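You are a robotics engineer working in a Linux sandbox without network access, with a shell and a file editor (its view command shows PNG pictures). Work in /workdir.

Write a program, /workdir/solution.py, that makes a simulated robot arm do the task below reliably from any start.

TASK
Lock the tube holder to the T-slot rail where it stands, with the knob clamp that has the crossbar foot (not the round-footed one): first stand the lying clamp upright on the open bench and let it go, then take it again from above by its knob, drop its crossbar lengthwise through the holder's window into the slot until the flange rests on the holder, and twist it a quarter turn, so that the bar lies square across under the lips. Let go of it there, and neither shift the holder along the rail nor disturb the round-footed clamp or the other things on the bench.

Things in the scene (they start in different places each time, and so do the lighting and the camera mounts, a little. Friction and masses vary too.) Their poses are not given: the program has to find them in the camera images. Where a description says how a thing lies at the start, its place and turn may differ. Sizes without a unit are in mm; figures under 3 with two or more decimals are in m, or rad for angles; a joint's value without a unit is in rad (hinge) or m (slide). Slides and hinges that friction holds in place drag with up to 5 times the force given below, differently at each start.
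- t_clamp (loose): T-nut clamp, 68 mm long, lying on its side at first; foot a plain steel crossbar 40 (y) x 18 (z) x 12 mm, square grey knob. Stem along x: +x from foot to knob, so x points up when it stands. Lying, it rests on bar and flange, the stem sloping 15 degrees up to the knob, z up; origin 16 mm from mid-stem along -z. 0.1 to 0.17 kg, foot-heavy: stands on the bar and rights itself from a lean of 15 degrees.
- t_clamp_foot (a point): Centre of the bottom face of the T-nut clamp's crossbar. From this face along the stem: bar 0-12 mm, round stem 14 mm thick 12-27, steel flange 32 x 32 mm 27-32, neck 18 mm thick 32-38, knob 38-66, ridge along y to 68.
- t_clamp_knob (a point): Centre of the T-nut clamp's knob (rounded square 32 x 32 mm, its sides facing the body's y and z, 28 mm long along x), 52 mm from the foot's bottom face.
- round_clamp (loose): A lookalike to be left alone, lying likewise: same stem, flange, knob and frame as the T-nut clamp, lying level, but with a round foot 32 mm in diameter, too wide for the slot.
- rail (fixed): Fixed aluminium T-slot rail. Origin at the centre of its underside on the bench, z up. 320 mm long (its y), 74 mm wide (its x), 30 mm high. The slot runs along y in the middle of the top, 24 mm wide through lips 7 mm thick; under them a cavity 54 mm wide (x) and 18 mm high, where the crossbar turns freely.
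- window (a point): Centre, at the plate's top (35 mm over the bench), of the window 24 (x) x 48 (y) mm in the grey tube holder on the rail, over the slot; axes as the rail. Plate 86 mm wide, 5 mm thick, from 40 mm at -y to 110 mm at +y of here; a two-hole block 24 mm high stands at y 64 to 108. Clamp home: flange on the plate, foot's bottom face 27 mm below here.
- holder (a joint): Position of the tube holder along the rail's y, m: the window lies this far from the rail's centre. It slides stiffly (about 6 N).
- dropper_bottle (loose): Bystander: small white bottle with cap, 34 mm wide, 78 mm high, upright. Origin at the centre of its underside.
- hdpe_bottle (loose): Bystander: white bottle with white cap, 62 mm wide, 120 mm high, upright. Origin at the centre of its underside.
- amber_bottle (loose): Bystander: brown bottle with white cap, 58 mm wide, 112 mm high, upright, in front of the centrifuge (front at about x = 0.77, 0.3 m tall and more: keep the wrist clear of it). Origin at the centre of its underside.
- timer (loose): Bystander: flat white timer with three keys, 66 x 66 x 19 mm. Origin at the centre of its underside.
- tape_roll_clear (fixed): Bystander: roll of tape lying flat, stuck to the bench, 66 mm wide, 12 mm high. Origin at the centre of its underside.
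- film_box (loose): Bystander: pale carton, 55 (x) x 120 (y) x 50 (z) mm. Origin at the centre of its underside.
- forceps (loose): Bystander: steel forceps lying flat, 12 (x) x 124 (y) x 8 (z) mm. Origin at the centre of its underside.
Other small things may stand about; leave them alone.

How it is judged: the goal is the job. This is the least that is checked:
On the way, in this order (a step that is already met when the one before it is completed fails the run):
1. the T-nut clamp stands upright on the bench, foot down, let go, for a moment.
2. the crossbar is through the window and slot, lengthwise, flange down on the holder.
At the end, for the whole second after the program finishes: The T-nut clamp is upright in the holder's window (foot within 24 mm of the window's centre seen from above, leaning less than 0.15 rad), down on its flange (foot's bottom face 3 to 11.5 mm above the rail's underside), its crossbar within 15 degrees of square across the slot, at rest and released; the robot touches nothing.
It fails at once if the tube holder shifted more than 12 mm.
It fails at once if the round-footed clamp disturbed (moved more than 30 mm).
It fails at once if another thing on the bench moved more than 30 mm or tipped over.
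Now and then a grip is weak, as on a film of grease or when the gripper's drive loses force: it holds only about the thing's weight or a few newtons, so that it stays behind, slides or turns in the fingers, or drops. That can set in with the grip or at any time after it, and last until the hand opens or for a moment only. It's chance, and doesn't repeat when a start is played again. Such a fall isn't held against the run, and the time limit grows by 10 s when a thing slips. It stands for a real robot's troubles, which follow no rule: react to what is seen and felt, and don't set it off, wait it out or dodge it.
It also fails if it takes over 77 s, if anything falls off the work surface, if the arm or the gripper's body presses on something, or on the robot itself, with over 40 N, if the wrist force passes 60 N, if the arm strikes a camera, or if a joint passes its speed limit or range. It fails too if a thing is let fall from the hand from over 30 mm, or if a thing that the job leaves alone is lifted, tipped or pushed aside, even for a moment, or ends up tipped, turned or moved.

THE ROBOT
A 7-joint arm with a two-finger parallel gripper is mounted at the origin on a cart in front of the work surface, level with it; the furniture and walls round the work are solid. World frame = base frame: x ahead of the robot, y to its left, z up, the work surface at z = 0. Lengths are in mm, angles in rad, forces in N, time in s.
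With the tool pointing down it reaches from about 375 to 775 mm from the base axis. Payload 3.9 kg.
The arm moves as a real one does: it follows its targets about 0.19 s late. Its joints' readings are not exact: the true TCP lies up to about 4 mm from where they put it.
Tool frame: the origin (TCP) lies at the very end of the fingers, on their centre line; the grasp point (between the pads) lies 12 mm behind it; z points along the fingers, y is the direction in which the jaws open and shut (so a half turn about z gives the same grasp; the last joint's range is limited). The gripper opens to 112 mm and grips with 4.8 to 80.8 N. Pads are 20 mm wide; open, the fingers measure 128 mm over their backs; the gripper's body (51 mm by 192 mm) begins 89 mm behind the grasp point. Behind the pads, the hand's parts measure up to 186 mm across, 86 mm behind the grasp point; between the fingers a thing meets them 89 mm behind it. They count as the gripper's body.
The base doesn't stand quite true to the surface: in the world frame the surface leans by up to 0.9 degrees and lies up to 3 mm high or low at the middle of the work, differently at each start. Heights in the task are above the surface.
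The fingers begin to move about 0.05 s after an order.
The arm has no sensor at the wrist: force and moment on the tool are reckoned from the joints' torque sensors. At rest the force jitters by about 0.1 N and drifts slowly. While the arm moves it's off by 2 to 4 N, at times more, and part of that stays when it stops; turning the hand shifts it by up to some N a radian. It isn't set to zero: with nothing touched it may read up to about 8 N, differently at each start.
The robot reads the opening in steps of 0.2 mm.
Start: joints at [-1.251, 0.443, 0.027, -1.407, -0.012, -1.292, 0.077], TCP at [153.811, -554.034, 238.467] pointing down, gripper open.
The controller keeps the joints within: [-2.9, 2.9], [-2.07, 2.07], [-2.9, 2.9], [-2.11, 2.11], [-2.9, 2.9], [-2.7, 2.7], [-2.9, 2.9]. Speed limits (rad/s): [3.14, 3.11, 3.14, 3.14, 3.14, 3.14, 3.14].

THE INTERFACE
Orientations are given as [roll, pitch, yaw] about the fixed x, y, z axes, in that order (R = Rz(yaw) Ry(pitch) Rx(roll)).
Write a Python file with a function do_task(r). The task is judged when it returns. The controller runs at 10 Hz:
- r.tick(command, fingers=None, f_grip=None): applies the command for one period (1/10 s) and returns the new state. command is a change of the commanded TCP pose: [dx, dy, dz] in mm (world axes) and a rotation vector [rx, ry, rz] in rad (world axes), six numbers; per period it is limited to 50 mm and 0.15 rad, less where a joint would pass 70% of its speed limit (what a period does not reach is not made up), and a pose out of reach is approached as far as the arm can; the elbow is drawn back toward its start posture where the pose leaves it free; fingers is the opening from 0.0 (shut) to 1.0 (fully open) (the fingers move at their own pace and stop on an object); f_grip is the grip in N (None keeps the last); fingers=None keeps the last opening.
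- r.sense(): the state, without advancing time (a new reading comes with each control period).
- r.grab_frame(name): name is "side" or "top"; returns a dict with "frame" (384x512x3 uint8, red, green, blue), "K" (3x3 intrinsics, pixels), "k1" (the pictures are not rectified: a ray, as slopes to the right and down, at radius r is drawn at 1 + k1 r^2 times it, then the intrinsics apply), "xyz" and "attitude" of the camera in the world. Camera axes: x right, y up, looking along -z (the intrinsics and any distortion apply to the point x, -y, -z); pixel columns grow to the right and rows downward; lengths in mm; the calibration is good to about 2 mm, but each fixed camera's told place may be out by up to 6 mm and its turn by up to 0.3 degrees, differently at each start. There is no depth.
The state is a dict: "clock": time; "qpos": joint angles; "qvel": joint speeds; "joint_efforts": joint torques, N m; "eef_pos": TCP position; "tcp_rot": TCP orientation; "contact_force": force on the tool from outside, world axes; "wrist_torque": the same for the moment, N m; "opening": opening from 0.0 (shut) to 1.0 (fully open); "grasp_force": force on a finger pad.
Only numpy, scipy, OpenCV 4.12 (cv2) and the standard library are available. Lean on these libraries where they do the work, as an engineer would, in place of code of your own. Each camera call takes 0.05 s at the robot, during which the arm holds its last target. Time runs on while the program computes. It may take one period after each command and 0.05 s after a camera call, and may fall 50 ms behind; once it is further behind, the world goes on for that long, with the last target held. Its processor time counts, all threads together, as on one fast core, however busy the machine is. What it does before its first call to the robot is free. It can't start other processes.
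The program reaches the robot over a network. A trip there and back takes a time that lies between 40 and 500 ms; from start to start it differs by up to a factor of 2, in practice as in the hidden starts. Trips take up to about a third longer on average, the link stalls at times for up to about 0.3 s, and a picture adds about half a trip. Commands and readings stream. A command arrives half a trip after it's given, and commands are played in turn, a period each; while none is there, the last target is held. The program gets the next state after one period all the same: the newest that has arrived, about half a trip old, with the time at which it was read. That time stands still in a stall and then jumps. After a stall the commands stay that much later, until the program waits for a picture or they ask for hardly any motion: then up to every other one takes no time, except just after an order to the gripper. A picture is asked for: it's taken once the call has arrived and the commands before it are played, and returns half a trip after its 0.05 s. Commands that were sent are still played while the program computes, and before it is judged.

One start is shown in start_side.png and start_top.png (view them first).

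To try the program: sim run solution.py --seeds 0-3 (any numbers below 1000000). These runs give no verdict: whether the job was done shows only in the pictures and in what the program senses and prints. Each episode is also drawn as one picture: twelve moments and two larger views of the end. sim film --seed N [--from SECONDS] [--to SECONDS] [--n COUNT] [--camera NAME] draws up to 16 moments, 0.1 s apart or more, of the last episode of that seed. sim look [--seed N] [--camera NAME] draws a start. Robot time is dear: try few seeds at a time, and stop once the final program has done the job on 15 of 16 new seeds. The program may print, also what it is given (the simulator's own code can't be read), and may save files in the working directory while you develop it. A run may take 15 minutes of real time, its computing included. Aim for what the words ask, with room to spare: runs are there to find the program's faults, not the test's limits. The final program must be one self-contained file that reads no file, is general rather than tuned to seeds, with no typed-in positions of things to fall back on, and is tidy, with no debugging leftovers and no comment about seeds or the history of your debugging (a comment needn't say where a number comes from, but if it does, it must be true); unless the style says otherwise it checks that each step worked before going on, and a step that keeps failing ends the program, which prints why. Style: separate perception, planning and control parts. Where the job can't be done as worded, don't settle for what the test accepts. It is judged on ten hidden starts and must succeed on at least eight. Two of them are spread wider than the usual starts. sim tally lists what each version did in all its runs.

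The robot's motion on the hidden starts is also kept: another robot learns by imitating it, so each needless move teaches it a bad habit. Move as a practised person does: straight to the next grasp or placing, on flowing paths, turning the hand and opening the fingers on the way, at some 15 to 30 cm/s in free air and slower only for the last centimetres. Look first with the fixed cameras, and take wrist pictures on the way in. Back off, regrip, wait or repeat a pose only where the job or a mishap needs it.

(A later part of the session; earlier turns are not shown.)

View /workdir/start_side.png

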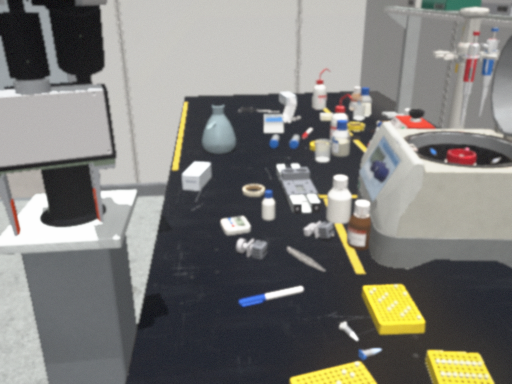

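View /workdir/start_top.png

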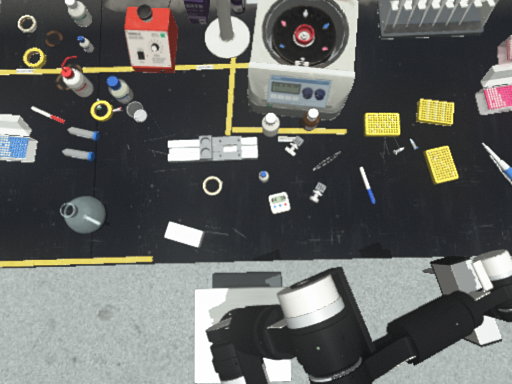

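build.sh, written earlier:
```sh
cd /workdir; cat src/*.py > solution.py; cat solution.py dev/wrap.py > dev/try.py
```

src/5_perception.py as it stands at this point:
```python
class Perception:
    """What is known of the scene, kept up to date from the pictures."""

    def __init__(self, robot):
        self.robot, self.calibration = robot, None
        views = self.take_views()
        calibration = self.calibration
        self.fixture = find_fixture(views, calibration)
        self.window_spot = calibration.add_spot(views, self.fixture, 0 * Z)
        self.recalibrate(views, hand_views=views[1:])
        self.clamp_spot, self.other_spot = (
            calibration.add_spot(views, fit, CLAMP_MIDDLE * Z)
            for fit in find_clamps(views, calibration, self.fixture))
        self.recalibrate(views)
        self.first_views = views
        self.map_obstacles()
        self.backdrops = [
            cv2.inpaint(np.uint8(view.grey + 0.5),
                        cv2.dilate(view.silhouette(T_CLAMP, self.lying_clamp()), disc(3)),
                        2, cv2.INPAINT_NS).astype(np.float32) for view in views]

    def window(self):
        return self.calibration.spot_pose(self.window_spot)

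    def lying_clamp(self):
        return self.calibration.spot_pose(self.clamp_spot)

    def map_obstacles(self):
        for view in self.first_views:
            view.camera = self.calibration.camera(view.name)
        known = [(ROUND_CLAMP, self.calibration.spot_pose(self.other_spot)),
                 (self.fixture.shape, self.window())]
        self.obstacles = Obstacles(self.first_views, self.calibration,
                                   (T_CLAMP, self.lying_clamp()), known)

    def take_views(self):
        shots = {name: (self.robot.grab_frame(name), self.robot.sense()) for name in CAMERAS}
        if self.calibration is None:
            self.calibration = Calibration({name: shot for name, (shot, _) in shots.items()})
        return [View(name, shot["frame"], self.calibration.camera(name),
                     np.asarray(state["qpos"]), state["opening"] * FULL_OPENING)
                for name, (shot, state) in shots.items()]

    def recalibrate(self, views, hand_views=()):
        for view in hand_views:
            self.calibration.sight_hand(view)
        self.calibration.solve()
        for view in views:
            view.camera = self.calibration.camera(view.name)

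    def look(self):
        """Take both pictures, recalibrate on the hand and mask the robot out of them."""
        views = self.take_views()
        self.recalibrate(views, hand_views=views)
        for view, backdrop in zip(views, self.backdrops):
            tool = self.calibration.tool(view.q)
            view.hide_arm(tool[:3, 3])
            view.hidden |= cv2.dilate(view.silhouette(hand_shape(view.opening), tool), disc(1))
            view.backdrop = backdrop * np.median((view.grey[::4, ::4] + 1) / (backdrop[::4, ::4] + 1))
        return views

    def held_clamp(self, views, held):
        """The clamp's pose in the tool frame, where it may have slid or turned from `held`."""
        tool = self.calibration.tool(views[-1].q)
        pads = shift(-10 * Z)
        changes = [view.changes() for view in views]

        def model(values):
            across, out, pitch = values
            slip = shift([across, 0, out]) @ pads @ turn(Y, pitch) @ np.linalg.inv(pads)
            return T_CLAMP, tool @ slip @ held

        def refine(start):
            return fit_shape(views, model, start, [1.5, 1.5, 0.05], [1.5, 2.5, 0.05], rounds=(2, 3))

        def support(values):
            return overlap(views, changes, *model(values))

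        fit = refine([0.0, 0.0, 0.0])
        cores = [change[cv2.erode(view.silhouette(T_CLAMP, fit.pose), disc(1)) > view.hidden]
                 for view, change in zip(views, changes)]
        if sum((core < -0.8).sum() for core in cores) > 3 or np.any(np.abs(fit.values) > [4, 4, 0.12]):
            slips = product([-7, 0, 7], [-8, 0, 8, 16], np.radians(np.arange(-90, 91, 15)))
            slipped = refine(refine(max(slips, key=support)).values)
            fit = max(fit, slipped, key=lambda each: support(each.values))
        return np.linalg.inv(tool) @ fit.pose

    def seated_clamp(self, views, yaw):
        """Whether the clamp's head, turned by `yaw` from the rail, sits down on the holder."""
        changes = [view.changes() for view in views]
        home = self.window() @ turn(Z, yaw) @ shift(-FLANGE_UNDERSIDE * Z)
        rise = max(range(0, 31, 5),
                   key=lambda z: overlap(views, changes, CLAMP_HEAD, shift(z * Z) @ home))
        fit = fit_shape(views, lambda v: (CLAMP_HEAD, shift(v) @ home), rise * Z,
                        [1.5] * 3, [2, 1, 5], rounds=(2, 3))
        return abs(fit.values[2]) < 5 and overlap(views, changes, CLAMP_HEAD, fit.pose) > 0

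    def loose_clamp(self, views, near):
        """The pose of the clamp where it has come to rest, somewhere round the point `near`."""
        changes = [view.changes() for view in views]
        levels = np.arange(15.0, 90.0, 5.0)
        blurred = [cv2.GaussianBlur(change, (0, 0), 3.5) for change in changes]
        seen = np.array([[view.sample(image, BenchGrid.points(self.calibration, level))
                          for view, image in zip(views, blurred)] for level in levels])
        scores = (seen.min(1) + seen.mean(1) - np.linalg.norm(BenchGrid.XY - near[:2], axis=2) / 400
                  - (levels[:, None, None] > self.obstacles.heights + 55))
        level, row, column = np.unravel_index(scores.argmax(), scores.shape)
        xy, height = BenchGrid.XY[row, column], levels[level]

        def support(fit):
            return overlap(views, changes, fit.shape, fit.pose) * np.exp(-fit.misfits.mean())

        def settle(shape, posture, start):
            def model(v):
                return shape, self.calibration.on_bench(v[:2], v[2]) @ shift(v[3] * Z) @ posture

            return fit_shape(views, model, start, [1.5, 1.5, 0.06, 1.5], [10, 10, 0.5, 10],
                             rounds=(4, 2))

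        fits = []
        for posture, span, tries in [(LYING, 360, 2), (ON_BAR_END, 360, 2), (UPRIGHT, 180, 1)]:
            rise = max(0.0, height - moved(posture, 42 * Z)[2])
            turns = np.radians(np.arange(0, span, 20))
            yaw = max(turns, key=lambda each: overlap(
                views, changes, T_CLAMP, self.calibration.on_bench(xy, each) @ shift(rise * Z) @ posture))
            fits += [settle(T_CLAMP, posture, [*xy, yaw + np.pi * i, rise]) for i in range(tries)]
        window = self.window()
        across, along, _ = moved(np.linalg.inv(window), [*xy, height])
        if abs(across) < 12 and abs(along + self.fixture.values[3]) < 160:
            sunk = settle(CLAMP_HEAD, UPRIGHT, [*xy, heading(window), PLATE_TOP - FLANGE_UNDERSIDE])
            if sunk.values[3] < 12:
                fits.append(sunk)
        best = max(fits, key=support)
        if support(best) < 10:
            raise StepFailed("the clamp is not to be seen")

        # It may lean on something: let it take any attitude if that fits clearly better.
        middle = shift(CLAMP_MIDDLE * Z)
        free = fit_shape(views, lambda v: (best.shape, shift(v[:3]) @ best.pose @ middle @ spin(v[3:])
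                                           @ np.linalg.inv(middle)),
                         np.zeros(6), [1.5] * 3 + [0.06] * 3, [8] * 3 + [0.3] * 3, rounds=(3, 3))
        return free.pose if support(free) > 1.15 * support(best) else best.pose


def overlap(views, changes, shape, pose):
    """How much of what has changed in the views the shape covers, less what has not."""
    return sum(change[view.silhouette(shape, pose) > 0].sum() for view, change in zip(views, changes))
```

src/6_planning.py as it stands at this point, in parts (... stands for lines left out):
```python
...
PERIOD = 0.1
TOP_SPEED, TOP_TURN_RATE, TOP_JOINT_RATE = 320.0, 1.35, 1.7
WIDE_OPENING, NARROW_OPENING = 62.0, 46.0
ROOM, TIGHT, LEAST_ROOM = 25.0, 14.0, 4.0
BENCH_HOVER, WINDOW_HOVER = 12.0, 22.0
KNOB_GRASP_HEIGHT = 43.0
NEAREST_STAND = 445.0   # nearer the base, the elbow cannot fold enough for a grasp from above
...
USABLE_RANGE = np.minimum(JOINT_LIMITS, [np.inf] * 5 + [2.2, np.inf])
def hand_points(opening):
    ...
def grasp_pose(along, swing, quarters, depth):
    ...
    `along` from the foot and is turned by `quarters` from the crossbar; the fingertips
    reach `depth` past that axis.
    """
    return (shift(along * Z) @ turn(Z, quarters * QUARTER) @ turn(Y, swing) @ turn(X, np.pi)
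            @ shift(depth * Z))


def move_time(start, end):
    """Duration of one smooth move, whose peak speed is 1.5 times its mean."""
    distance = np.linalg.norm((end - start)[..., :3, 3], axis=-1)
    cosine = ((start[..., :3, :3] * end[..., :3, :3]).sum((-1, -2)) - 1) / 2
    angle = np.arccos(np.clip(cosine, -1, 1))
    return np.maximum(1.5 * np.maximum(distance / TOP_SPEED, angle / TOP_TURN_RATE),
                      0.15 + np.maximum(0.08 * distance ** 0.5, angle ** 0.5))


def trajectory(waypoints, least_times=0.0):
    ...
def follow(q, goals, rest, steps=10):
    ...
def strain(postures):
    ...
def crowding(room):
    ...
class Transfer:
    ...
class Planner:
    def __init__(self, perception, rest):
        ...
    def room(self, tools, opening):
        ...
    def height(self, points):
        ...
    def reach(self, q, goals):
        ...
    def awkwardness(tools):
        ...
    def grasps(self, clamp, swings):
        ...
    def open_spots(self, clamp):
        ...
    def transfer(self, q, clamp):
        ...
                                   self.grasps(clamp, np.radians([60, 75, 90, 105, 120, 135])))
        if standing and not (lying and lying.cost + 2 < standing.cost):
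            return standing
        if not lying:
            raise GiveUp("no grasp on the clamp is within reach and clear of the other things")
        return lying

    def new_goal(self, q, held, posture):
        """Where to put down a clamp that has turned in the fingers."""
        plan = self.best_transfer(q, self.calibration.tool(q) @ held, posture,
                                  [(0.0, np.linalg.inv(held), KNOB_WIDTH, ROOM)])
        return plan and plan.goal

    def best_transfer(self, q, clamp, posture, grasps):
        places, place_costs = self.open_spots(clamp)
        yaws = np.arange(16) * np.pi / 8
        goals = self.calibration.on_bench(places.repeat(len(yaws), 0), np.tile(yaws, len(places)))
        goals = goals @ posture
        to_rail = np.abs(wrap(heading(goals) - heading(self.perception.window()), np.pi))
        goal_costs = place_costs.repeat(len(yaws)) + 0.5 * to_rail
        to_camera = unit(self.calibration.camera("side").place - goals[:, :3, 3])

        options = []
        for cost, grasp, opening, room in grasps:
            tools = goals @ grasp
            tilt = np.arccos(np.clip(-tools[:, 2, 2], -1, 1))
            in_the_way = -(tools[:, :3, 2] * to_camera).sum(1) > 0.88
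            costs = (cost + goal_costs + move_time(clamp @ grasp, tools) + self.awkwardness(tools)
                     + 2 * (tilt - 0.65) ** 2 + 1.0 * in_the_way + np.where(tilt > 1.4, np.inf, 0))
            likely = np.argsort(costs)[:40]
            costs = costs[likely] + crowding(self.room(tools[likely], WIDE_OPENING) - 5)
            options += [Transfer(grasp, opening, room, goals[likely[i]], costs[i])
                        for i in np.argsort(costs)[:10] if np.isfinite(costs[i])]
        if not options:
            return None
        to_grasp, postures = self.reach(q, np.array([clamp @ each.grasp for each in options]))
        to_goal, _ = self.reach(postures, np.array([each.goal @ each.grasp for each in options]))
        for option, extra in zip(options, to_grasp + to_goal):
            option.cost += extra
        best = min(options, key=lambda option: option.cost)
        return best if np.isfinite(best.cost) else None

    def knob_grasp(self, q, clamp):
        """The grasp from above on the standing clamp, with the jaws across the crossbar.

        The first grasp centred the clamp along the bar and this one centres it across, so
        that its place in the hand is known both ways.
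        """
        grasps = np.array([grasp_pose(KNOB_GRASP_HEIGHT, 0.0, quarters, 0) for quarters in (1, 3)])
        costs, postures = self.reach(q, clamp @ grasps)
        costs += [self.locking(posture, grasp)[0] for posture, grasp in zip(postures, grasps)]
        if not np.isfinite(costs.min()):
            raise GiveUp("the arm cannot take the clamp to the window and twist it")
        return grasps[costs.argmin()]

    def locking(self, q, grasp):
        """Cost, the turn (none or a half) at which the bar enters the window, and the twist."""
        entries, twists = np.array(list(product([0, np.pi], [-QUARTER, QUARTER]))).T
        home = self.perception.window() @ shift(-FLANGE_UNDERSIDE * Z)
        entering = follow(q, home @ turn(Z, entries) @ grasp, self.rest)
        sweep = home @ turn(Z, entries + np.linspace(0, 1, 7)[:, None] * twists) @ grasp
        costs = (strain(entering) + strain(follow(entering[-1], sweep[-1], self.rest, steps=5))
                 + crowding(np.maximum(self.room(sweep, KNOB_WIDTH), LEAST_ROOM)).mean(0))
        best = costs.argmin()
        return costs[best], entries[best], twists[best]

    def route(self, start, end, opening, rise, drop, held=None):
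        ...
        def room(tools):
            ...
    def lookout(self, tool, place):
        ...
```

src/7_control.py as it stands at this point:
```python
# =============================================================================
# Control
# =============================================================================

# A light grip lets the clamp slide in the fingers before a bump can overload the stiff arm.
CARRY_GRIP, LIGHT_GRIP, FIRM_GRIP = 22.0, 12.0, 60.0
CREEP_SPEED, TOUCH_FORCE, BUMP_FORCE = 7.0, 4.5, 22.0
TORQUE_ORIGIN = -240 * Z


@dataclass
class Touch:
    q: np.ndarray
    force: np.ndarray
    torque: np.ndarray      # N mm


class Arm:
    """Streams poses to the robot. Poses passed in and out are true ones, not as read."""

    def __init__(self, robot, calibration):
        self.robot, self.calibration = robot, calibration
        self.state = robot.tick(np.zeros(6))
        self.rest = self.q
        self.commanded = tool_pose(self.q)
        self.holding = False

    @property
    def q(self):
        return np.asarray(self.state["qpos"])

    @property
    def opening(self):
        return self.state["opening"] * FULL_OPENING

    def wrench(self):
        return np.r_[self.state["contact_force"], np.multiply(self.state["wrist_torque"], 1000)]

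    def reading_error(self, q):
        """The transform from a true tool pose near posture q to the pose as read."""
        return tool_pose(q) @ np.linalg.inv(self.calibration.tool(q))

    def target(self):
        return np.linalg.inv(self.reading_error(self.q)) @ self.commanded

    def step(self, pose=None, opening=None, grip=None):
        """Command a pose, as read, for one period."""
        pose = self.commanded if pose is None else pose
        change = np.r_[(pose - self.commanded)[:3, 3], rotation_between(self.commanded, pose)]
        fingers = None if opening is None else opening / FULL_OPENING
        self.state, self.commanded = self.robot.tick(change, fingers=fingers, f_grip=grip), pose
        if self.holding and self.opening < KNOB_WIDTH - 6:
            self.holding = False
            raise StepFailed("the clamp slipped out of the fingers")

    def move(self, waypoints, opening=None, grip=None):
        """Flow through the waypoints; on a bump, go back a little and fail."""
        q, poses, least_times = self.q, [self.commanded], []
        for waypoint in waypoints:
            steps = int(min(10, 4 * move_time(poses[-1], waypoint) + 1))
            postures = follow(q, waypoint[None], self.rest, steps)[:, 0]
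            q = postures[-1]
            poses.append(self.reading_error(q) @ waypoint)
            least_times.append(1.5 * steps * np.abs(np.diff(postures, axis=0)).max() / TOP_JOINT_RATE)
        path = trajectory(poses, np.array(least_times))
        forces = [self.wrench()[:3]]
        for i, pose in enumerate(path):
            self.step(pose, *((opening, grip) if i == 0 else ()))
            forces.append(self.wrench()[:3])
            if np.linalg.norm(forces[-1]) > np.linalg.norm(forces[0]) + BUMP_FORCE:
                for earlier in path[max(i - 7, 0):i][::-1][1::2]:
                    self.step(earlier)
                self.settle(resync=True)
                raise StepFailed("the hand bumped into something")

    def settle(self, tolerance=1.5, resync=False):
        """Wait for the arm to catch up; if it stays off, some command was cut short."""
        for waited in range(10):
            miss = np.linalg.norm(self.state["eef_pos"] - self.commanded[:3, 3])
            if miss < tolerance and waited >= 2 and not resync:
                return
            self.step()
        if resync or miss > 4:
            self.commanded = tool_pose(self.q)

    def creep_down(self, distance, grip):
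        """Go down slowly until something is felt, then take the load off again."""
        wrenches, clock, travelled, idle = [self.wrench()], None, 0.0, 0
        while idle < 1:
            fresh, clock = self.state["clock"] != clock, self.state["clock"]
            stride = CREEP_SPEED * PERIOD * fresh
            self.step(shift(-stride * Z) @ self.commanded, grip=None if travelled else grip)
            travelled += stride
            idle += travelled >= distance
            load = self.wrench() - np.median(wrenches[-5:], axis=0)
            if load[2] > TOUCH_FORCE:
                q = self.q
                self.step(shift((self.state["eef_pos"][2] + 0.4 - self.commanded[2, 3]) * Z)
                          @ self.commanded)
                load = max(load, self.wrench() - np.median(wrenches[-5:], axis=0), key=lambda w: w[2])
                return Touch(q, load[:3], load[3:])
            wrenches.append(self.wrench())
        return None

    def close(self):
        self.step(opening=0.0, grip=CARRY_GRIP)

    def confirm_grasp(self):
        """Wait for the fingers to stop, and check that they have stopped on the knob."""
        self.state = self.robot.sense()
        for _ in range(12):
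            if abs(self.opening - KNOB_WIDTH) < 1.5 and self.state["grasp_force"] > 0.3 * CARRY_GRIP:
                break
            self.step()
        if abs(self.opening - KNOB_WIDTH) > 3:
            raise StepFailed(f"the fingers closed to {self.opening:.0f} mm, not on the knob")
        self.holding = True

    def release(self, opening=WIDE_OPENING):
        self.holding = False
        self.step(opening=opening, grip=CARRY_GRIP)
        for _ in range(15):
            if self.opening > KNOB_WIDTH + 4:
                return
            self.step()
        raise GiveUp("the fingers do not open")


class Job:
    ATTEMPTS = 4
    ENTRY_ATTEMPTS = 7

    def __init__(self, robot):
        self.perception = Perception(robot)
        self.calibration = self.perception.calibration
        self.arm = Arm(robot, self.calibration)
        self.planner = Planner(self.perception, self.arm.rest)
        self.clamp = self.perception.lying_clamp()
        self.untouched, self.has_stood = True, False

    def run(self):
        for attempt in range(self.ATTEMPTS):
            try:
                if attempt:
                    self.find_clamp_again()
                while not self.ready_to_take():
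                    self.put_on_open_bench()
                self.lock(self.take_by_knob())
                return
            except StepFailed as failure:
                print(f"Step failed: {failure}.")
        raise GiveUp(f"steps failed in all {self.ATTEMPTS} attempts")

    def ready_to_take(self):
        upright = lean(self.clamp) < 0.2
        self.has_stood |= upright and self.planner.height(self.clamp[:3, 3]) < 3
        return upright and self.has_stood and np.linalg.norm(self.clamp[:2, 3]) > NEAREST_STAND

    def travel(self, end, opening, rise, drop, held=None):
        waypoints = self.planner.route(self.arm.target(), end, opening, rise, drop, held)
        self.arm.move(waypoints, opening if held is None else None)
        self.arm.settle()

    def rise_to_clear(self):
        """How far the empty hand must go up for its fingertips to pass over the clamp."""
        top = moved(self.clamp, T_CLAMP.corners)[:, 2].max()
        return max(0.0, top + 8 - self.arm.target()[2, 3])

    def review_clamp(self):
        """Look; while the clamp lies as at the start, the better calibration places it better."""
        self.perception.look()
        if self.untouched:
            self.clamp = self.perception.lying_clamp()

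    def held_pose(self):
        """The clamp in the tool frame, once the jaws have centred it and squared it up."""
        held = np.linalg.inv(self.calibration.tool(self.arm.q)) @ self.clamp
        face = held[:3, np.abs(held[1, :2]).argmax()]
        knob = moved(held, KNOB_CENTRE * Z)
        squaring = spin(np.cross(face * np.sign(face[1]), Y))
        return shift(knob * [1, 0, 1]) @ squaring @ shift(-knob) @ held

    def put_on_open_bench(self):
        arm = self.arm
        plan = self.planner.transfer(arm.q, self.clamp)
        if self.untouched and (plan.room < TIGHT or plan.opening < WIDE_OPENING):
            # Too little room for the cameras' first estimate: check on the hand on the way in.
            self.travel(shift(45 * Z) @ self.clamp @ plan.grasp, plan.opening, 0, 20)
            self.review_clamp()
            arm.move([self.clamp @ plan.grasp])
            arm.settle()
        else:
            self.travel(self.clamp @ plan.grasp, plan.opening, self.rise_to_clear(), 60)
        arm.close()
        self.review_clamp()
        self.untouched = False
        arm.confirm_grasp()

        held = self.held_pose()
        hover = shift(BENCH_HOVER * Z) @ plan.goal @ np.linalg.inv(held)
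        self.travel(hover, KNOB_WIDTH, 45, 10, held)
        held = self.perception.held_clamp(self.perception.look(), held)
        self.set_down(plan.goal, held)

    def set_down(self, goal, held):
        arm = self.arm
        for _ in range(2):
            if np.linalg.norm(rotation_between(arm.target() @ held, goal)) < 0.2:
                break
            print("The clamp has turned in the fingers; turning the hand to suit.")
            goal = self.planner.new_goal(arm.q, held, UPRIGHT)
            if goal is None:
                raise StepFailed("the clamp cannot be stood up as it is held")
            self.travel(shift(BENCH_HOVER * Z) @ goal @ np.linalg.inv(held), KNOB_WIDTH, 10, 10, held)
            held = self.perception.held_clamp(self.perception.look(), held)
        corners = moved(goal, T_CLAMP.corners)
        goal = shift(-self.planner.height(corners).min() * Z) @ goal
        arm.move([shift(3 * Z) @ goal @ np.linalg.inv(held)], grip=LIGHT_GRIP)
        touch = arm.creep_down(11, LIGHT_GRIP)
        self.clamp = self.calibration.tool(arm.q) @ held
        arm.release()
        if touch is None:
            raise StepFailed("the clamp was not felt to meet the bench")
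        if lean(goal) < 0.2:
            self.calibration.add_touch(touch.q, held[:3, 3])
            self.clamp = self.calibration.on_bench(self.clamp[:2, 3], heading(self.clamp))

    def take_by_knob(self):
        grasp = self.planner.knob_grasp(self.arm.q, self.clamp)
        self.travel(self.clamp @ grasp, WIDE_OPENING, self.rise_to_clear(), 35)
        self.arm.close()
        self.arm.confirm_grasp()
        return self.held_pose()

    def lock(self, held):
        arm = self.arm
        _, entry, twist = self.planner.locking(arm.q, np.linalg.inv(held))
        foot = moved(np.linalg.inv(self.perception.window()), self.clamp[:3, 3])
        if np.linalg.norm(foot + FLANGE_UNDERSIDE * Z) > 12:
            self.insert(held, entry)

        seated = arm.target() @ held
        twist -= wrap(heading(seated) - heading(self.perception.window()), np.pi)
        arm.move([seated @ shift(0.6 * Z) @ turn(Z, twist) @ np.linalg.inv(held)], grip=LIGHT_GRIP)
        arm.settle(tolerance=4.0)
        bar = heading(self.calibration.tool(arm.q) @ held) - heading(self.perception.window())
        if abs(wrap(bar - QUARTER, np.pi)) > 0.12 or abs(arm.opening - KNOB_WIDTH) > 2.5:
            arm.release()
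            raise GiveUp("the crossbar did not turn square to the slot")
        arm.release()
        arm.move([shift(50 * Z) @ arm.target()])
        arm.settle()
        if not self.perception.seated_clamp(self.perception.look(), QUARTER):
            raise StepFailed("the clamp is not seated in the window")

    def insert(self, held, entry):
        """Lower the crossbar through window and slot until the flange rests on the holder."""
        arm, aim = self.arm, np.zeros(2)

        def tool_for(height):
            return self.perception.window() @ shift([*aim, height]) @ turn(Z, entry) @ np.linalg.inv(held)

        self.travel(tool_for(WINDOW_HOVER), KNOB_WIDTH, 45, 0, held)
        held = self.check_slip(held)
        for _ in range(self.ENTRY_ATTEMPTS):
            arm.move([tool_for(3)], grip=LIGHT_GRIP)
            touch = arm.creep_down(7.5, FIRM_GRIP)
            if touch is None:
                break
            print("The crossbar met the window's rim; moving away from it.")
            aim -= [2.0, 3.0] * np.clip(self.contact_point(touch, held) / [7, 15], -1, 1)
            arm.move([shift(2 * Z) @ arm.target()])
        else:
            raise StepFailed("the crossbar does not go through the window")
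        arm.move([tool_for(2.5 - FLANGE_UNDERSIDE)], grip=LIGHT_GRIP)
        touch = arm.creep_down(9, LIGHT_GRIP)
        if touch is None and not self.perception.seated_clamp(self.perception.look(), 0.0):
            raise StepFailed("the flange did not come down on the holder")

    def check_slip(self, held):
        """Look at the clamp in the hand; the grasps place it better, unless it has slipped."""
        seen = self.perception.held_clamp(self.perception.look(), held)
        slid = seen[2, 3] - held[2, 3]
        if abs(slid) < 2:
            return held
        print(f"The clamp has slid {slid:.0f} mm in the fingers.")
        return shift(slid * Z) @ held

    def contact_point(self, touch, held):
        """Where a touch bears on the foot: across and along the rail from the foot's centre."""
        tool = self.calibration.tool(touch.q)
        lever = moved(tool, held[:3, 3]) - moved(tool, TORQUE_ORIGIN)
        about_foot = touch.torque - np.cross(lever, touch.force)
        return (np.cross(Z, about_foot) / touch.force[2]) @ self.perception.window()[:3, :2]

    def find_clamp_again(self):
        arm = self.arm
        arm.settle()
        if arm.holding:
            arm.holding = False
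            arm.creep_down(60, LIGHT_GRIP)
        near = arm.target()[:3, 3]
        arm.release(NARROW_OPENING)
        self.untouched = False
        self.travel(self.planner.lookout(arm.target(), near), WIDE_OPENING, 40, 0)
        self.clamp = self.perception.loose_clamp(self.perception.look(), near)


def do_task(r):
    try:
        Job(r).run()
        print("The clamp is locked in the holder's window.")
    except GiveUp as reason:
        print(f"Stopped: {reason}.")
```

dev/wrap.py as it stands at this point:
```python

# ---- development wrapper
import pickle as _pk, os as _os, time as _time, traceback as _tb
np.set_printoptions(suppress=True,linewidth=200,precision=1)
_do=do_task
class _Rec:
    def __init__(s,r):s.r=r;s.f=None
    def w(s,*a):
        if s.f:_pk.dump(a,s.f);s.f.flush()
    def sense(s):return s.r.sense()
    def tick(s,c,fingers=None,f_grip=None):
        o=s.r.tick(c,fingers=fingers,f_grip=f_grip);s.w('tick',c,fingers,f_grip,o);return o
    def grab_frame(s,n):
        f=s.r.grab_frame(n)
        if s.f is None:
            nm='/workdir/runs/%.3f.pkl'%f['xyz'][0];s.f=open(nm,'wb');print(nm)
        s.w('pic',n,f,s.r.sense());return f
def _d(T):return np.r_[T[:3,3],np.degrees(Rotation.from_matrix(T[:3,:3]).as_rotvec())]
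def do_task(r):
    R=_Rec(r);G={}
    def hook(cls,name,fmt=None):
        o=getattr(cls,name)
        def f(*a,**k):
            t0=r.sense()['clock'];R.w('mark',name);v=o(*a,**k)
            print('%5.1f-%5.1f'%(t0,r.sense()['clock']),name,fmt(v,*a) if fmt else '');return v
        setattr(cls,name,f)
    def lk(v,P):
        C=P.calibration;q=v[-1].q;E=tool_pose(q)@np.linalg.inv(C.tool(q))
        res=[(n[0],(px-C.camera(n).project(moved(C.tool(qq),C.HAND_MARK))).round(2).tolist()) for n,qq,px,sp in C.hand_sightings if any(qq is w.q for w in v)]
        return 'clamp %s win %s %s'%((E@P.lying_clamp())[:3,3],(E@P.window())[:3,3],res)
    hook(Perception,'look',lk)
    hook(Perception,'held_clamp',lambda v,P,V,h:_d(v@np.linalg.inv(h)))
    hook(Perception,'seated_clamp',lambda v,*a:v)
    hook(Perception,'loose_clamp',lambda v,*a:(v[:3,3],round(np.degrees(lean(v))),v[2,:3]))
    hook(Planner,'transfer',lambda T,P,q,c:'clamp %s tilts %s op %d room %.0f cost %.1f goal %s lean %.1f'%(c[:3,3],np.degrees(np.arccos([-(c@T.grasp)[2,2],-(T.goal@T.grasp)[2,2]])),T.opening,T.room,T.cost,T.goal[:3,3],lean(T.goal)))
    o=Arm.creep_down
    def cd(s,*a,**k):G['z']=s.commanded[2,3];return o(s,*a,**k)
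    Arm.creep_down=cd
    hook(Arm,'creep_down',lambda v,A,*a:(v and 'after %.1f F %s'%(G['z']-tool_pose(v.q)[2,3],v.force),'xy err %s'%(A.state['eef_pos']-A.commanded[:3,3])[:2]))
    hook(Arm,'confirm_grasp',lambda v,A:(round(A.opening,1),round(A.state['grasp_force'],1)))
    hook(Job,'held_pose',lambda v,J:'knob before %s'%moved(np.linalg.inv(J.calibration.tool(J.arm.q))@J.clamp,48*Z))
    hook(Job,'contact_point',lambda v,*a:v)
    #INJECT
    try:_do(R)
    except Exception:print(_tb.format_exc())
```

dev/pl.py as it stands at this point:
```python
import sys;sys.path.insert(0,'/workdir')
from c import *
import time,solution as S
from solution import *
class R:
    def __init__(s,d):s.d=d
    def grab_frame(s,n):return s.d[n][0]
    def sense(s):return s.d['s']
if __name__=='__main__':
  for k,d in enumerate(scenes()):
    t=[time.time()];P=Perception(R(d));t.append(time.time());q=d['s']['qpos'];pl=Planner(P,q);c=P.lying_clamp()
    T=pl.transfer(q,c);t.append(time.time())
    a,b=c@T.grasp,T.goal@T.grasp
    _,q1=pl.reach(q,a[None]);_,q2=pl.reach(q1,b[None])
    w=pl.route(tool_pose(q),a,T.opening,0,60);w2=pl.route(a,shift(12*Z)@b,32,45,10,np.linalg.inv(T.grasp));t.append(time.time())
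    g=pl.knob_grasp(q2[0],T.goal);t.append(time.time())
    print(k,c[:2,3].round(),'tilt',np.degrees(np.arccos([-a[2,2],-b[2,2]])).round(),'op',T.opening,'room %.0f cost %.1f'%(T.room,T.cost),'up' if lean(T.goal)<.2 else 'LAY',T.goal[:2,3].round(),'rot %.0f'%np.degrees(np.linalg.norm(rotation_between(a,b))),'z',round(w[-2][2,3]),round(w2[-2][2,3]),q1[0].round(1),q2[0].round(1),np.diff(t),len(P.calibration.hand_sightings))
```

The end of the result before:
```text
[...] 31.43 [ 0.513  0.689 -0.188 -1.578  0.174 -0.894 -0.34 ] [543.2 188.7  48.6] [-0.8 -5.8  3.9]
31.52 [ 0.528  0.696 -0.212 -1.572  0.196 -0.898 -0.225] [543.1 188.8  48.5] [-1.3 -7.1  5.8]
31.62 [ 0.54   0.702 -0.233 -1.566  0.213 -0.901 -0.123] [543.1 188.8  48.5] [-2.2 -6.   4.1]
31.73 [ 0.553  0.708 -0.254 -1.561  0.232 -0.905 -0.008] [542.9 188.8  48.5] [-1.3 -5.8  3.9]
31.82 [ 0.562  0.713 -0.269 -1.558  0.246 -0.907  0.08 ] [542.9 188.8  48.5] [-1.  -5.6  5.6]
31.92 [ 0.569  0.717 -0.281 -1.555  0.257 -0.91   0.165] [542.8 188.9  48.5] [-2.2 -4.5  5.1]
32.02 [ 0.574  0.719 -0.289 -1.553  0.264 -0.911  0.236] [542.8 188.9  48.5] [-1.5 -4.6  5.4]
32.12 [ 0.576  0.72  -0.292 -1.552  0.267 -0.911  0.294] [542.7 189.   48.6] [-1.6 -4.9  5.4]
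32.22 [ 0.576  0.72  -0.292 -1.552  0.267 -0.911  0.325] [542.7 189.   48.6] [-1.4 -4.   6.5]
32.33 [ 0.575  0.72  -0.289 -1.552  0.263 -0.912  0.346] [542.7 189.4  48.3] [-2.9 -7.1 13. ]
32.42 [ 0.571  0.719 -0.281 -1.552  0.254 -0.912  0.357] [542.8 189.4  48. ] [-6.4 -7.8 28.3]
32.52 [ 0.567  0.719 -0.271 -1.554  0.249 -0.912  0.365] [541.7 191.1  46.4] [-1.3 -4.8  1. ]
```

```bash
cd /workdir; python3 - <<'E'
p='src/5_perception.py';s=open(p).read()
a=s.index("        cores = [change");b=s.index("    def loose_clamp")
s=s[:a]+'''        if gaps(views, changes, fit.pose) > 3 or np.any(np.abs(fit.values) > [4, 4, 0.12]):
            slips = product([-7, 0, 7], [-8, 0, 8, 16], np.radians(np.arange(-90, 91, 15)))
            slipped = refine(refine(max(slips, key=support)).values)
            if support(slipped.values) > support(fit.values) and slipped.misfits.sum() < fit.misfits.sum():
                fit = slipped
        return np.linalg.inv(tool) @ fit.pose

    def standing_clamp(self, views, expected):
        """The pose of the clamp, if it stands on the bench about where it is expected."""
        changes = [view.changes() for view in views]
        fit = fit_shape(views, lambda v: (T_CLAMP, self.calibration.on_bench(v[:2], v[2])),
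                        [*expected[:2, 3], heading(expected)], [1.5, 1.5, 0.06], [2, 2, 0.02])
        if gaps(views, changes, fit.pose) > 3 or overlap(views, changes, T_CLAMP, fit.pose) < 30:
            raise StepFailed("the clamp does not stand where it was put")
        return fit.pose

'''+s[b:]
s=s.replace('''    def loose_clamp(self, views, near):
        """The pose of the clamp where it has come to rest, somewhere round the point `near`."""
''','''    def loose_clamp(self, views, last):
        """The pose in which the clamp has come to rest near its `last` one; None if not seen."""
        near = moved(last, CLAMP_MIDDLE * Z)
''').replace("[*xy, heading(window), PLATE","[*xy, heading(last), PLATE").replace('''        window = self.window()
        across, along, _ = moved(np.linalg.inv(window),''','''        across, along, _ = moved(np.linalg.inv(self.window()),''').replace('''            raise StepFailed("the clamp is not to be seen")''',"            return None")
s=s.replace('''def overlap(''','''def in_plain_sight(views, pose):
    return all(view.hidden[view.silhouette(T_CLAMP, pose) > 0].mean() < 0.15 for view in views)


def gaps(views, changes, pose):
    """How many pixels well inside the clamp's outline still show the bench."""
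    return sum((change[cv2.erode(view.silhouette(T_CLAMP, pose), disc(1)) > 0] < -0.8).sum()
               for view, change in zip(views, changes))


def overlap(''')
open(p,'w').write(s)

p='src/6_planning.py';s=open(p).read()
s=s.replace("70, 78])","70, 77, 83])").replace("tilt > 1.4,","tilt > 1.48,")
a=s.index("    def locking");b=s.index("    def route")
s=s[:a]+'''    def entry(self, q, grasp):
        """Cost, and the turn from the rail (none or a half) at which the bar enters the window."""
        entries = np.array([0, np.pi])
        seated = self.perception.window() @ shift(-FLANGE_UNDERSIDE * Z) @ turn(Z, entries)
        postures = follow(q, shift(40 * Z) @ seated @ grasp, self.rest)
        costs = strain(postures) + [self.twist(*each, grasp)[0] for each in zip(postures[-1], seated)]
        return costs.min(), entries[costs.argmin()]

    def twist(self, q, seated, grasp):
        """Cost, and the angle that takes the seated clamp's bar square across the slot."""
        angles = np.array([-QUARTER, QUARTER]) - bar_angle(seated, self.perception.window())
        sweep = seated @ turn(Z, np.linspace(0, angles, 7)) @ grasp
        costs = (strain(follow(q, sweep[-1], self.rest, steps=5)) + np.abs(angles)
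                 + crowding(np.maximum(self.room(sweep, KNOB_WIDTH), LEAST_ROOM)).mean(0))
        return costs.min(), angles[costs.argmin()]

'''+s[b:]
s=s.replace("self.locking(","self.entry(")
s=s.replace('''def move_time''','''def bar_angle(clamp, window):
    """Turn of the crossbar from the slot's direction, within a quarter turn either way."""
    return wrap(heading(clamp) - heading(window), np.pi)


def move_time''')
open(p,'w').write(s)
E
cat > src/7_control.py <<'E'
# =============================================================================
# Control
# =============================================================================

# The arm is stiff and follows late: the light grip lets the clamp slide in the fingers
# before an early contact can overload the wrist.
LIGHT_GRIP, CARRY_GRIP, ENTRY_GRIP = 10.0, 17.0, 22.0
CREEP_SPEED = 7.0
TOUCH_FORCE, BUMP_FORCE = 4.5, 25.0
TORQUE_ORIGIN = -240 * Z    # in the tool frame: the point about which the moment is read


@dataclass
class Touch:
    q: np.ndarray
    force: np.ndarray
    torque: np.ndarray      # N mm


class Arm:
    """Streams poses to the robot. Except in `step`, poses are true ones, not as read."""

    def __init__(self, robot, calibration):
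        self.robot, self.calibration = robot, calibration
        self.state = robot.sense()
        self.rest = self.q
        self.commanded = tool_pose(self.q)
        self.unloaded = self.wrench()
        self.holding = False

    @property
    def q(self):
        return np.asarray(self.state["qpos"])

    @property
    def opening(self):
        return self.state["opening"] * FULL_OPENING

    def wrench(self):
        return np.r_[self.state["contact_force"], np.multiply(self.state["wrist_torque"], 1000)]

    def reading_error(self, q):
        """The transform from a true tool pose near posture q to the pose as read."""
        return tool_pose(q) @ np.linalg.inv(self.calibration.tool(q))

    def tool(self):
        return self.calibration.tool(self.q)

    def target(self):
        return np.linalg.inv(self.reading_error(self.q)) @ self.commanded

    def step(self, pose=None, opening=None, grip=None):
        """Command a pose, as read, for one period."""
        pose = self.commanded if pose is None else pose
        change = np.r_[(pose - self.commanded)[:3, 3], rotation_between(self.commanded, pose)]
        fingers = None if opening is None else opening / FULL_OPENING
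        self.state, self.commanded = self.robot.tick(change, fingers=fingers, f_grip=grip), pose
        if self.holding and self.opening < KNOB_WIDTH - 6:
            self.holding = False
            raise StepFailed("the clamp slipped out of the fingers")

    def path_through(self, waypoints):
        q, poses, least_times = self.q, [self.commanded], []
        for waypoint in waypoints:
            steps = int(min(10, 4 * move_time(poses[-1], waypoint) + 1))
            postures = follow(q, waypoint[None], self.rest, steps)[:, 0]
            q = postures[-1]
            poses.append(self.reading_error(q) @ waypoint)
            least_times.append(1.5 * steps * np.abs(np.diff(postures, axis=0)).max() / TOP_JOINT_RATE)
        return trajectory(poses, np.array(least_times))

    def move(self, waypoints, opening=None, grip=None):
        """Flow through the waypoints; on a bump, go back a little and fail."""
        path = self.path_through(waypoints)
        limit = np.linalg.norm(self.wrench()[:3]) + BUMP_FORCE
        self.step(path[0], opening, grip)
        for i, pose in enumerate(path[1:]):
            self.step(pose)
            if grip != LIGHT_GRIP and np.linalg.norm(self.wrench()[:3]) > limit:
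                for earlier in path[max(i - 6, 0):i + 1][::-1]:
                    self.step(earlier)
                raise StepFailed("the hand bumped into something")

    def settle(self):
        """Wait for the arm to catch up; if it stays far off, some command was cut short."""
        for _ in range(10):
            self.step()
            miss = np.linalg.norm(self.state["eef_pos"] - self.commanded[:3, 3])
            if miss < 1.8:
                return
        if miss > 5:
            self.commanded = tool_pose(self.q)

    def lower(self, nearly, further, grip):
        """Move to the pose `nearly`, then creep further down; returns the touch, if any."""
        before = self.wrench()
        self.move([nearly], grip=LIGHT_GRIP)
        wrenches, clock, travelled = [before, self.wrench()], None, 0.0
        while travelled < further:
            stride = CREEP_SPEED * PERIOD * (self.state["clock"] != clock)  # not on stale readings
            clock = self.state["clock"]
            self.step(shift(-stride * Z) @ self.commanded, grip=None if travelled else grip)
            travelled += stride
            recent = np.median(wrenches[-5:], axis=0)
            self.unloaded = recent if recent[2] < before[2] + TOUCH_FORCE else before
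            if self.wrench()[2] > self.unloaded[2] + TOUCH_FORCE:
                return self.stop_pressing()
            wrenches.append(self.wrench())
        return None

    def stop_pressing(self):
        """Take the commanded height back to where the hand has been stopped."""
        loads = [self.wrench() - self.unloaded]
        for _ in range(2):
            self.step(shift((self.state["eef_pos"][2] + 0.4 - self.commanded[2, 3]) * Z) @ self.commanded)
            loads.append(self.wrench() - self.unloaded)
        load = max(loads, key=lambda each: each[2])
        return Touch(self.q, load[:3], load[3:])

    def turn_in_place(self, goal):
        """Turn the hand, steering against the drift that the joints' friction causes."""
        path, correction = self.path_through([goal]), np.zeros(3)
        for i in range(len(path) + 10):
            pose = path[min(i, len(path) - 1)]
            if i >= len(path) and np.linalg.norm(rotation_between(self.tool(), goal)) < 0.08:
                return
            press = self.wrench()[2] - self.unloaded[2]
            correction[:2] += 0.22 * (pose[:2, 3] - self.state["eef_pos"][:2])
            correction[2] += 0.03 * (press - np.clip(press, -TOUCH_FORCE, TOUCH_FORCE))
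            correction = np.clip(correction, [-4, -4, -2], [4, 4, 1])
            self.step(shift(correction) @ pose, grip=None if i else LIGHT_GRIP)
            if self.state["grasp_force"] > 3 * LIGHT_GRIP or self.opening > KNOB_WIDTH + 4:
                raise StepFailed("the clamp does not turn with the fingers")
        raise StepFailed("the hand did not finish its turn")

    def close(self):
        self.step(opening=0.0, grip=CARRY_GRIP)

    def confirm_grasp(self):
        """Wait for the fingers to stop, and check that they have stopped on the knob."""
        self.state = self.robot.sense()
        for _ in range(10):
            if abs(self.opening - KNOB_WIDTH) < 1 and self.state["grasp_force"] > 0.3:
                break
            self.step()
        if abs(self.opening - KNOB_WIDTH) > 3:
            raise StepFailed(f"the fingers closed to {self.opening:.0f} mm, not on the knob")
        self.holding = True

    def release(self, opening=WIDE_OPENING):
        self.holding = False
        self.step(opening=opening, grip=CARRY_GRIP)
        for _ in range(15):
            if self.opening > KNOB_WIDTH + 3:
                return
            self.step()
        raise GiveUp("the fingers do not open")


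class Job:
    """The steps of the task. `clamp` is the clamp's pose at rest, `held` its pose in the hand."""

    ATTEMPTS, ENTRY_ATTEMPTS, TRANSFERS = 4, 6, 3

    def __init__(self, robot):
        self.perception = Perception(robot)
        self.calibration = self.perception.calibration
        self.arm = Arm(robot, self.calibration)
        self.planner = Planner(self.perception, self.arm.rest)
        self.clamp, self.held = self.perception.lying_clamp(), None
        self.untouched, self.has_stood = True, False

    def run(self):
        for attempt in range(self.ATTEMPTS):
            try:
                if attempt:
                    self.recover()
                if not self.is_locked():
                    self.stand_up()
                    self.take_by_knob()
                    seated = self.is_in_window() or self.insert()
                    self.twist()
                    if not seated:
                        raise StepFailed("the flange was not felt to come down on the holder")
                return
            except StepFailed as failure:
                print(f"Checking again: {failure}.")
        raise GiveUp(f"a step failed in each of {self.ATTEMPTS} attempts")

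    def is_in_window(self):
        foot = moved(np.linalg.inv(self.perception.window()), self.clamp[:3, 3])
        return lean(self.clamp) < 0.15 and np.all(np.abs(foot + FLANGE_UNDERSIDE * Z) < [10, 20, 5])

    def is_locked(self):
        across = abs(bar_angle(self.clamp, self.perception.window())) > QUARTER - 0.17
        return across and self.is_in_window()

    def travel(self, end, rise, drop, opening=KNOB_WIDTH):
        waypoints = self.planner.route(self.arm.target(), end, opening, rise, drop, self.held)
        self.arm.move(waypoints, opening if self.held is None else None)
        self.arm.settle()

    def rise_to_clear(self):
        """How far the empty hand must go up for its fingertips to pass over the clamp."""
        top = moved(self.clamp, T_CLAMP.corners)[:, 2].max()
        return max(0.0, top + 8 - self.arm.target()[2, 3])

    def tool_for(self, clamp, height=0.0):
        """The tool pose that puts the held clamp `height` above the given pose."""
        return shift(height * Z) @ clamp @ np.linalg.inv(self.held)

    def review_clamp(self):
        """Look; while the clamp lies as at the start, the better calibration places it better."""
        if self.untouched:
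            self.perception.look()
            self.clamp = self.perception.lying_clamp()

    def grasp(self):
        """Close on the knob, and work out how the jaws have centred and squared the clamp."""
        self.arm.close()
        self.review_clamp()
        self.untouched = False
        self.arm.confirm_grasp()
        held = np.linalg.inv(self.arm.tool()) @ self.clamp
        face = held[:3, np.abs(held[1, :2]).argmax()]
        knob = moved(held, KNOB_CENTRE * Z)
        squaring = spin(np.cross(face * np.sign(face[1]), Y))
        self.held = shift(knob * [1, 0, 1]) @ squaring @ shift(-knob) @ held

    def let_go(self, opening=WIDE_OPENING):
        self.arm.release(opening)
        if self.held is not None:
            self.clamp, self.held = self.arm.tool() @ self.held, None

    def stand_up(self):
        for _ in range(self.TRANSFERS):
            upright = lean(self.clamp) < 0.2
            self.has_stood |= upright and self.planner.height(self.clamp[:3, 3]) < 3
            if upright and self.has_stood and np.linalg.norm(self.clamp[:2, 3]) > NEAREST_STAND:
                return
            plan = self.planner.transfer(self.arm.q, self.clamp)
            self.pick_up(plan)
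            self.set_down(plan.goal, rise=45)
        raise GiveUp("the clamp cannot be stood up")

    def pick_up(self, plan):
        if self.untouched and (plan.room < TIGHT or plan.opening < WIDE_OPENING):
            # Too little room for the cameras' first estimate: check on the hand on the way in.
            self.travel(shift(45 * Z) @ self.clamp @ plan.grasp, 0, 20, plan.opening)
            self.review_clamp()
            self.arm.move([self.clamp @ plan.grasp])
            self.arm.settle()
        else:
            self.travel(self.clamp @ plan.grasp, self.rise_to_clear(), 60, plan.opening)
        self.grasp()

    def set_down(self, goal, rise):
        for _ in range(3):
            if goal is None:
                break
            self.travel(self.tool_for(goal, BENCH_HOVER), rise, 10)
            self.held = self.perception.held_clamp(self.perception.look(), self.held)
            if np.linalg.norm(rotation_between(self.arm.target() @ self.held, goal)) < 0.25:
                return self.touch_down(goal)
            print("The clamp has turned in the fingers; turning the hand to suit.")
            goal, rise = self.planner.new_goal(self.arm.q, self.held), 10
        raise GiveUp("the clamp cannot be stood up as it is held")

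    def touch_down(self, goal):
        touch = self.arm.lower(self.tool_for(goal, 2.5), 9, LIGHT_GRIP)
        upright, foot, placed = lean(goal) < 0.2, self.held[:3, 3], self.arm.tool() @ self.held
        self.let_go()
        self.clamp = self.calibration.on_bench(placed[:2, 3], heading(placed)) if upright else goal
        if upright and touch is None:
            self.clamp = self.perception.standing_clamp(self.perception.look(), self.clamp)
        elif upright:
            self.calibration.add_touch(touch.q, foot)

    def take_by_knob(self):
        grasp = self.planner.knob_grasp(self.arm.q, self.clamp)
        self.travel(self.clamp @ grasp, self.rise_to_clear(), 40, WIDE_OPENING)
        self.grasp()

    def insert(self):
        """Lower the crossbar through window and slot; returns whether the flange was felt to land."""
        _, entry = self.planner.entry(self.arm.q, np.linalg.inv(self.held))
        aim = np.zeros(3)

        def over_window(height):
            return self.tool_for(self.perception.window() @ shift(aim) @ turn(Z, entry), height)

        self.travel(over_window(WINDOW_HOVER), 45, 0)
        self.perception.look()
        for _ in range(self.ENTRY_ATTEMPTS):
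            touch = self.arm.lower(over_window(2.5), 7.5, ENTRY_GRIP)
            if touch is None:
                return self.arm.lower(over_window(2 - FLANGE_UNDERSIDE), 8.5, LIGHT_GRIP) is not None
            print("The crossbar met the window's rim; moving away from it.")
            aim[:2] -= [2.0, 3.0] * np.clip(self.contact_point(touch) / [7, 15], -1, 1)
            self.arm.move([shift(2 * Z) @ self.arm.target()])
        raise StepFailed("the crossbar does not go through the window")

    def contact_point(self, touch):
        """Where a touch bears on the foot: across and along the rail from the foot's centre."""
        tool = self.calibration.tool(touch.q)
        lever = moved(tool, self.held[:3, 3]) - moved(tool, TORQUE_ORIGIN)
        about_foot = touch.torque - np.cross(lever, touch.force)
        return (np.cross(Z, about_foot) / touch.force[2]) @ self.perception.window()[:3, :2]

    def twist(self):
        seated = self.arm.target() @ self.held
        _, angle = self.planner.twist(self.arm.q, seated, np.linalg.inv(self.held))
        self.arm.turn_in_place(self.tool_for(seated @ turn(Z, angle), 0.5))
        self.let_go()
        self.arm.move([shift(50 * Z) @ self.arm.target()])
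        self.arm.settle()
        if abs(bar_angle(self.clamp, self.perception.window())) < QUARTER - 0.1:
            raise StepFailed("the crossbar is not square to the slot")

    def recover(self):
        """Get back to an empty hand and a clamp at rest whose pose is known."""
        arm = self.arm
        arm.settle()
        self.untouched = False
        if arm.holding:
            self.clamp = arm.tool() @ self.held
            if not self.is_in_window():
                return self.set_down(self.planner.new_goal(arm.q, self.held), rise=35)
        self.let_go(max(NARROW_OPENING, arm.opening + 8))
        views = self.perception.look()
        found = self.perception.loose_clamp(views, self.clamp)
        if found is None or not in_plain_sight(views, found):
            self.travel(self.planner.lookout(arm.target(), self.clamp[:3, 3]), 45, 0, arm.opening)
            found = self.perception.loose_clamp(self.perception.look(), self.clamp)
        if found is None:
            raise GiveUp("the clamp is not to be seen any more")
        self.clamp = found


def do_task(r):
    try:
        Job(r).run()
        print("The clamp is locked in the holder's window.")
    except GiveUp as reason:
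        print(f"Stopped: {reason}.")
E
python3 - <<'E'
p='/workdir/src/6_planning.py';s=open(p).read()
s=s.replace("def new_goal(self, q, held, posture):","def new_goal(self, q, held):").replace("@ held, posture,","@ held, UPRIGHT,").replace("Where to put down a clamp that has turned in the fingers.","Where to stand the clamp as it is now held; None if that cannot be done.")
open(p,'w').write(s)
p='/workdir/dev/wrap.py';s=open(p).read()
a=s.index("    o=Arm.creep_down");b=s.index("    hook(Arm,'confirm")
s=s[:a]+"""    hook(Arm,'lower',lambda v,A,n,*a:(v and 'after %.1f F %s'%(n[2,3]-A.calibration.tool(v.q)[2,3],v.force),'xy err %s'%(A.state['eef_pos']-A.commanded[:3,3])[:2]))
"""+s[b:]
s=s.replace("    hook(Perception,'seated_clamp',lambda v,*a:v)\n","    hook(Perception,'standing_clamp',lambda v,P,V,e:(v-e)[:3,3])\n    hook(Job,'twist',lambda v,J:'bar %.1f'%np.degrees(bar_angle(J.clamp,J.perception.window())))\n").replace("'held_pose'","'grasp'").replace("    hook(Arm,'confirm_grasp',lambda v,A:(round(A.opening,1),round(A.state['grasp_force'],1)))\n","").replace("'knob before %s'%moved(np.linalg.inv(J.calibration.tool(J.arm.q))@J.clamp,48*Z)","'knob before %s F %.1f'%(moved(np.linalg.inv(J.calibration.tool(J.arm.q))@J.clamp,48*Z),J.arm.state['grasp_force'])")
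s=s.replace("    try:_do(R)\n","    try:_do(R);R.grab_frame('top');R.grab_frame('side')\n")
open(p,'w').write(s)
E
sed -i 's/g=pl.knob_grasp(q2\[0\],T.goal)/g=lean(T.goal)<.2 and pl.knob_grasp(q2[0],T.goal)/' dev/pl.py
sh dev/build.sh; export OPENBLAS_NUM_THREADS=1; python3 dev/pl.py | tail -4;  sim run dev/try.py --seeds 5-7
```

```text
14 [ 408. -238.] tilt [ 8. 83.] op 62.0 room 40 cost 8.6 up [ 420. -200.] rot 103 z 75 69 [-0.5  0.5  0.1 -2.   0.  -0.7  0.6] [-1.4  1.1  0.3 -1.8  1.  -1.3  0.4] [0.75 0.05 0.01 0.01] 1
15 [ 558. -203.] tilt [15. 60.] op 62.0 room 39 cost 6.2 up [675. -20.] rot 79 z 78 100 [-0.5  0.9  0.3 -1.2 -0.1 -1.3  0.5] [ 0.9  1.3 -0.8 -1.5 -0.5 -0.7  2.1] [0.74 0.06 0.01 0.01] 1
16 [ 407. -251.] tilt [35. 41.] op 62.0 room 36 cost 5.1 up [ 510. -290.] rot 76 z 73 62 [-0.3  0.8  0.3 -1.6 -0.6 -1.3 -0.3] [-1.4  0.8  0.8 -1.8  0.3 -0.8 -1.8] [0.77 0.07 0.   0.01] 1
17 [ 651. -109.] tilt [ 1. 76.] op 46.0 room 10 cost 21.3 up [465. 250.] rot 77 z 74 160 [-0.2  0.8  0.2 -1.4 -0.2 -1.   1. ] [ 1.7  1.5 -0.8 -1.7 -0.3 -0.9  2.4] [1.01 0.05 0.01 0.01] 1
seed 5: ran (24.02 s, 1.08 s of it while the program computed)
  peaks (forces smoothed over 0.04 s; joint_speed as a share of its limit): {'wrist_N': 18.49, 'joint_speed': 0.38}
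  printed:
    /workdir/runs/238.391.pkl
      1.2-  1.3 transfer clamp [ 610.  -326.4    4.9] tilts [15.2 59.4] op 62 room 40 cost 6.3 goal [ 465.  -200.    -1.9] lean 0.0
      4.5-  4.8 look clamp [ 611.9 -324.7    7.1] win [546.2 184.7  40.9] [('t', [-0.01, -0.07]), ('s', [-0.03, 0.08])]
      4.4-  4.8 grasp knob before [ 2.8 -0.7 -7.3] F 16.9
      7.7-  8.0 look clamp [ 611.1 -323.8    4.8] win [544.4 185.   40.6] [('t', [-0.03, -0.16]), ('s', [-0.01, -0.07])]
      8.0-  8.0 held_clamp [-0.7  0.   1.6 -0.  -0.8 -0. ]
      8.0-  9.4 lower ('after 1.9 F [0.2 2.  8.8]', 'xy err [-0.4 -0.5]')
     12.5- 12.9 grasp knob before [ 0.8 -0.5 -6.9] F 16.9
     16.0- 16.4 look clamp [ 611.8 -322.9    5.2] win [544.4 187.6  39.7] [('t', [0.16, -0.09]), ('s', [-0.01, -0.08])]
     16.4- 18.1 lower (None, 'xy err [-0.3 -0.1]')
     18.1- 19.5 lower ('after 2.4 F [-2.3  2.  13.5]', 'xy err [-0.5  0.1]')
     19.5- 22.5 twist bar 89.4
    The clamp is locked in the holder's window.
seed 6: ran (33.9 s, 1.96 s of it while the program computed)
  peaks (forces smoothed over 0.04 s; joint_speed as a share of its limit): {'wrist_N': 19.87, 'joint_speed': 0.46}
  printed:
    /workdir/runs/260.618.pkl
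      0.9-  0.9 transfer clamp [ 504.3 -141.7   11.3] tilts [55.3 19.7] op 62 room 33 cost 5.2 goal [630.  -50.    1.5] lean 0.0
      4.8-  5.1 look clamp [ 503.1 -142.    12.5] win [653.1 206.   36.3] [('t', [-0.0, -0.06]), ('s', [-0.01, 0.01])]
      4.7-  5.1 grasp knob before [-0.4  2.7 -4.6] F 16.7
    Checking again: the clamp slipped out of the fingers.
      6.7-  7.0 look clamp [ 503.2 -141.9   12.2] win [653.3 206.1  35.9] [('t', [0.04, -0.01]), ('s', [-0.02, -0.1])]
      7.0-  7.3 loose_clamp (array([ 505. , -122.1,    2.8]), 75, array([-1. , -0. ,  0.3]))
     10.0- 10.3 look clamp [ 503.6 -141.    12.9] win [652.8 206.5  38. ] [('t', [-0.0, 0.19]), ('s', [0.15, 0.16])]
     10.3- 10.6 loose_clamp (array([ 503.9, -141.4,   12.7]), 75, array([-1. , -0. ,  0.3]))
     10.6- 10.7 transfer clamp [ 503.9 -141.4   12.7] tilts [25.4 50.1] op 62 room 40 cost 5.4 goal [630.  -50.    2.5] lean 0.0
     13.2- 13.8 grasp knob before [-0.3 -0.4 -6.6] F 17.0
     16.9- 17.4 look clamp [ 502.7 -141.2   12.1] win [651.8 205.8  37.6] [('t', [-0.15, -0.07]), ('s', [0.09, 0.06])]
     17.4- 17.4 held_clamp [-0.1  0.   2.2 -0.  -1.3 -0. ]
     17.4- 19.1 lower ('after 3.7 F [0.5 2.2 8.8]', 'xy err [ 1.2 -0.2]')
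     22.8- 23.3 grasp knob before [-0.  -0.4 -4.3] F 16.9
     25.9- 26.3 look clamp [ 502.6 -141.    11.9] win [652.  206.8  37.1] [('t', [0.25, -0.11]), ('s', [-0.01, -0.11])]
     26.3- 28.0 lower (None, 'xy err [-0.2 -0.5]')
     28.0- 29.3 lower ('after 0.3 F [-1.  -0.1 14.8]', 'xy err [ 0.2 -0.4]')
     29.3- 32.3 twist bar 89.4
    The clamp is locked in the holder's window.
seed 7: ran (25.77 s, 1.25 s of it while the program computed)
  peaks (forces smoothed over 0.04 s; joint_speed as a share of its limit): {'wrist_N': 19.26, 'joint_speed': 0.52}
  printed:
    /workdir/runs/253.198.pkl
      1.1-  1.2 transfer clamp [ 414.  -190.9    7.4] tilts [ 5.3 70.5] op 62 room 25 cost 8.1 goal [ 540.  -275.    -1.7] lean 0.0
      4.6-  5.0 look clamp [ 415.7 -190.6   10.3] win [636.3  61.3  41. ] [('t', [-0.05, 0.14]), ('s', [0.07, 0.19])]
      4.5-  5.0 grasp knob before [-0.2 -0.3 -7.9] F 16.9
      8.9-  9.2 look clamp [ 415.1 -191.6   10.2] win [635.9  60.2  40.1] [('t', [-0.03, -0.06]), ('s', [0.0, 0.02])]
      9.2-  9.2 held_clamp [ 1.   0.   2.  -0.   0.3 -0. ]
      9.2- 10.6 lower ('after 1.9 F [-2.2 -1.2  8.7]', 'xy err [0.5 0. ]')
     14.0- 14.6 grasp knob before [-0.  -0.3 -4.5] F 16.9
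     18.0- 18.5 look clamp [ 415.6 -190.2    9.9] win [636.3  61.6  40.9] [('s', [0.0, -0.04])]
     18.5- 20.2 lower (None, 'xy err [-0.1 -0.3]')
     20.2- 21.2 lower ('after -1.9 F [ 1.1 -0.1 14.3]', 'xy err [ 1.  -0.3]')
     21.2- 24.2 twist bar 89.4
    The clamp is locked in the holder's window.
seed 5 drawn, picture: /workdir/pics/film_25_5.png
seed 6 drawn, picture: /workdir/pics/film_25_6.png
seed 7 drawn, picture: /workdir/pics/film_25_7.png
3 run
```

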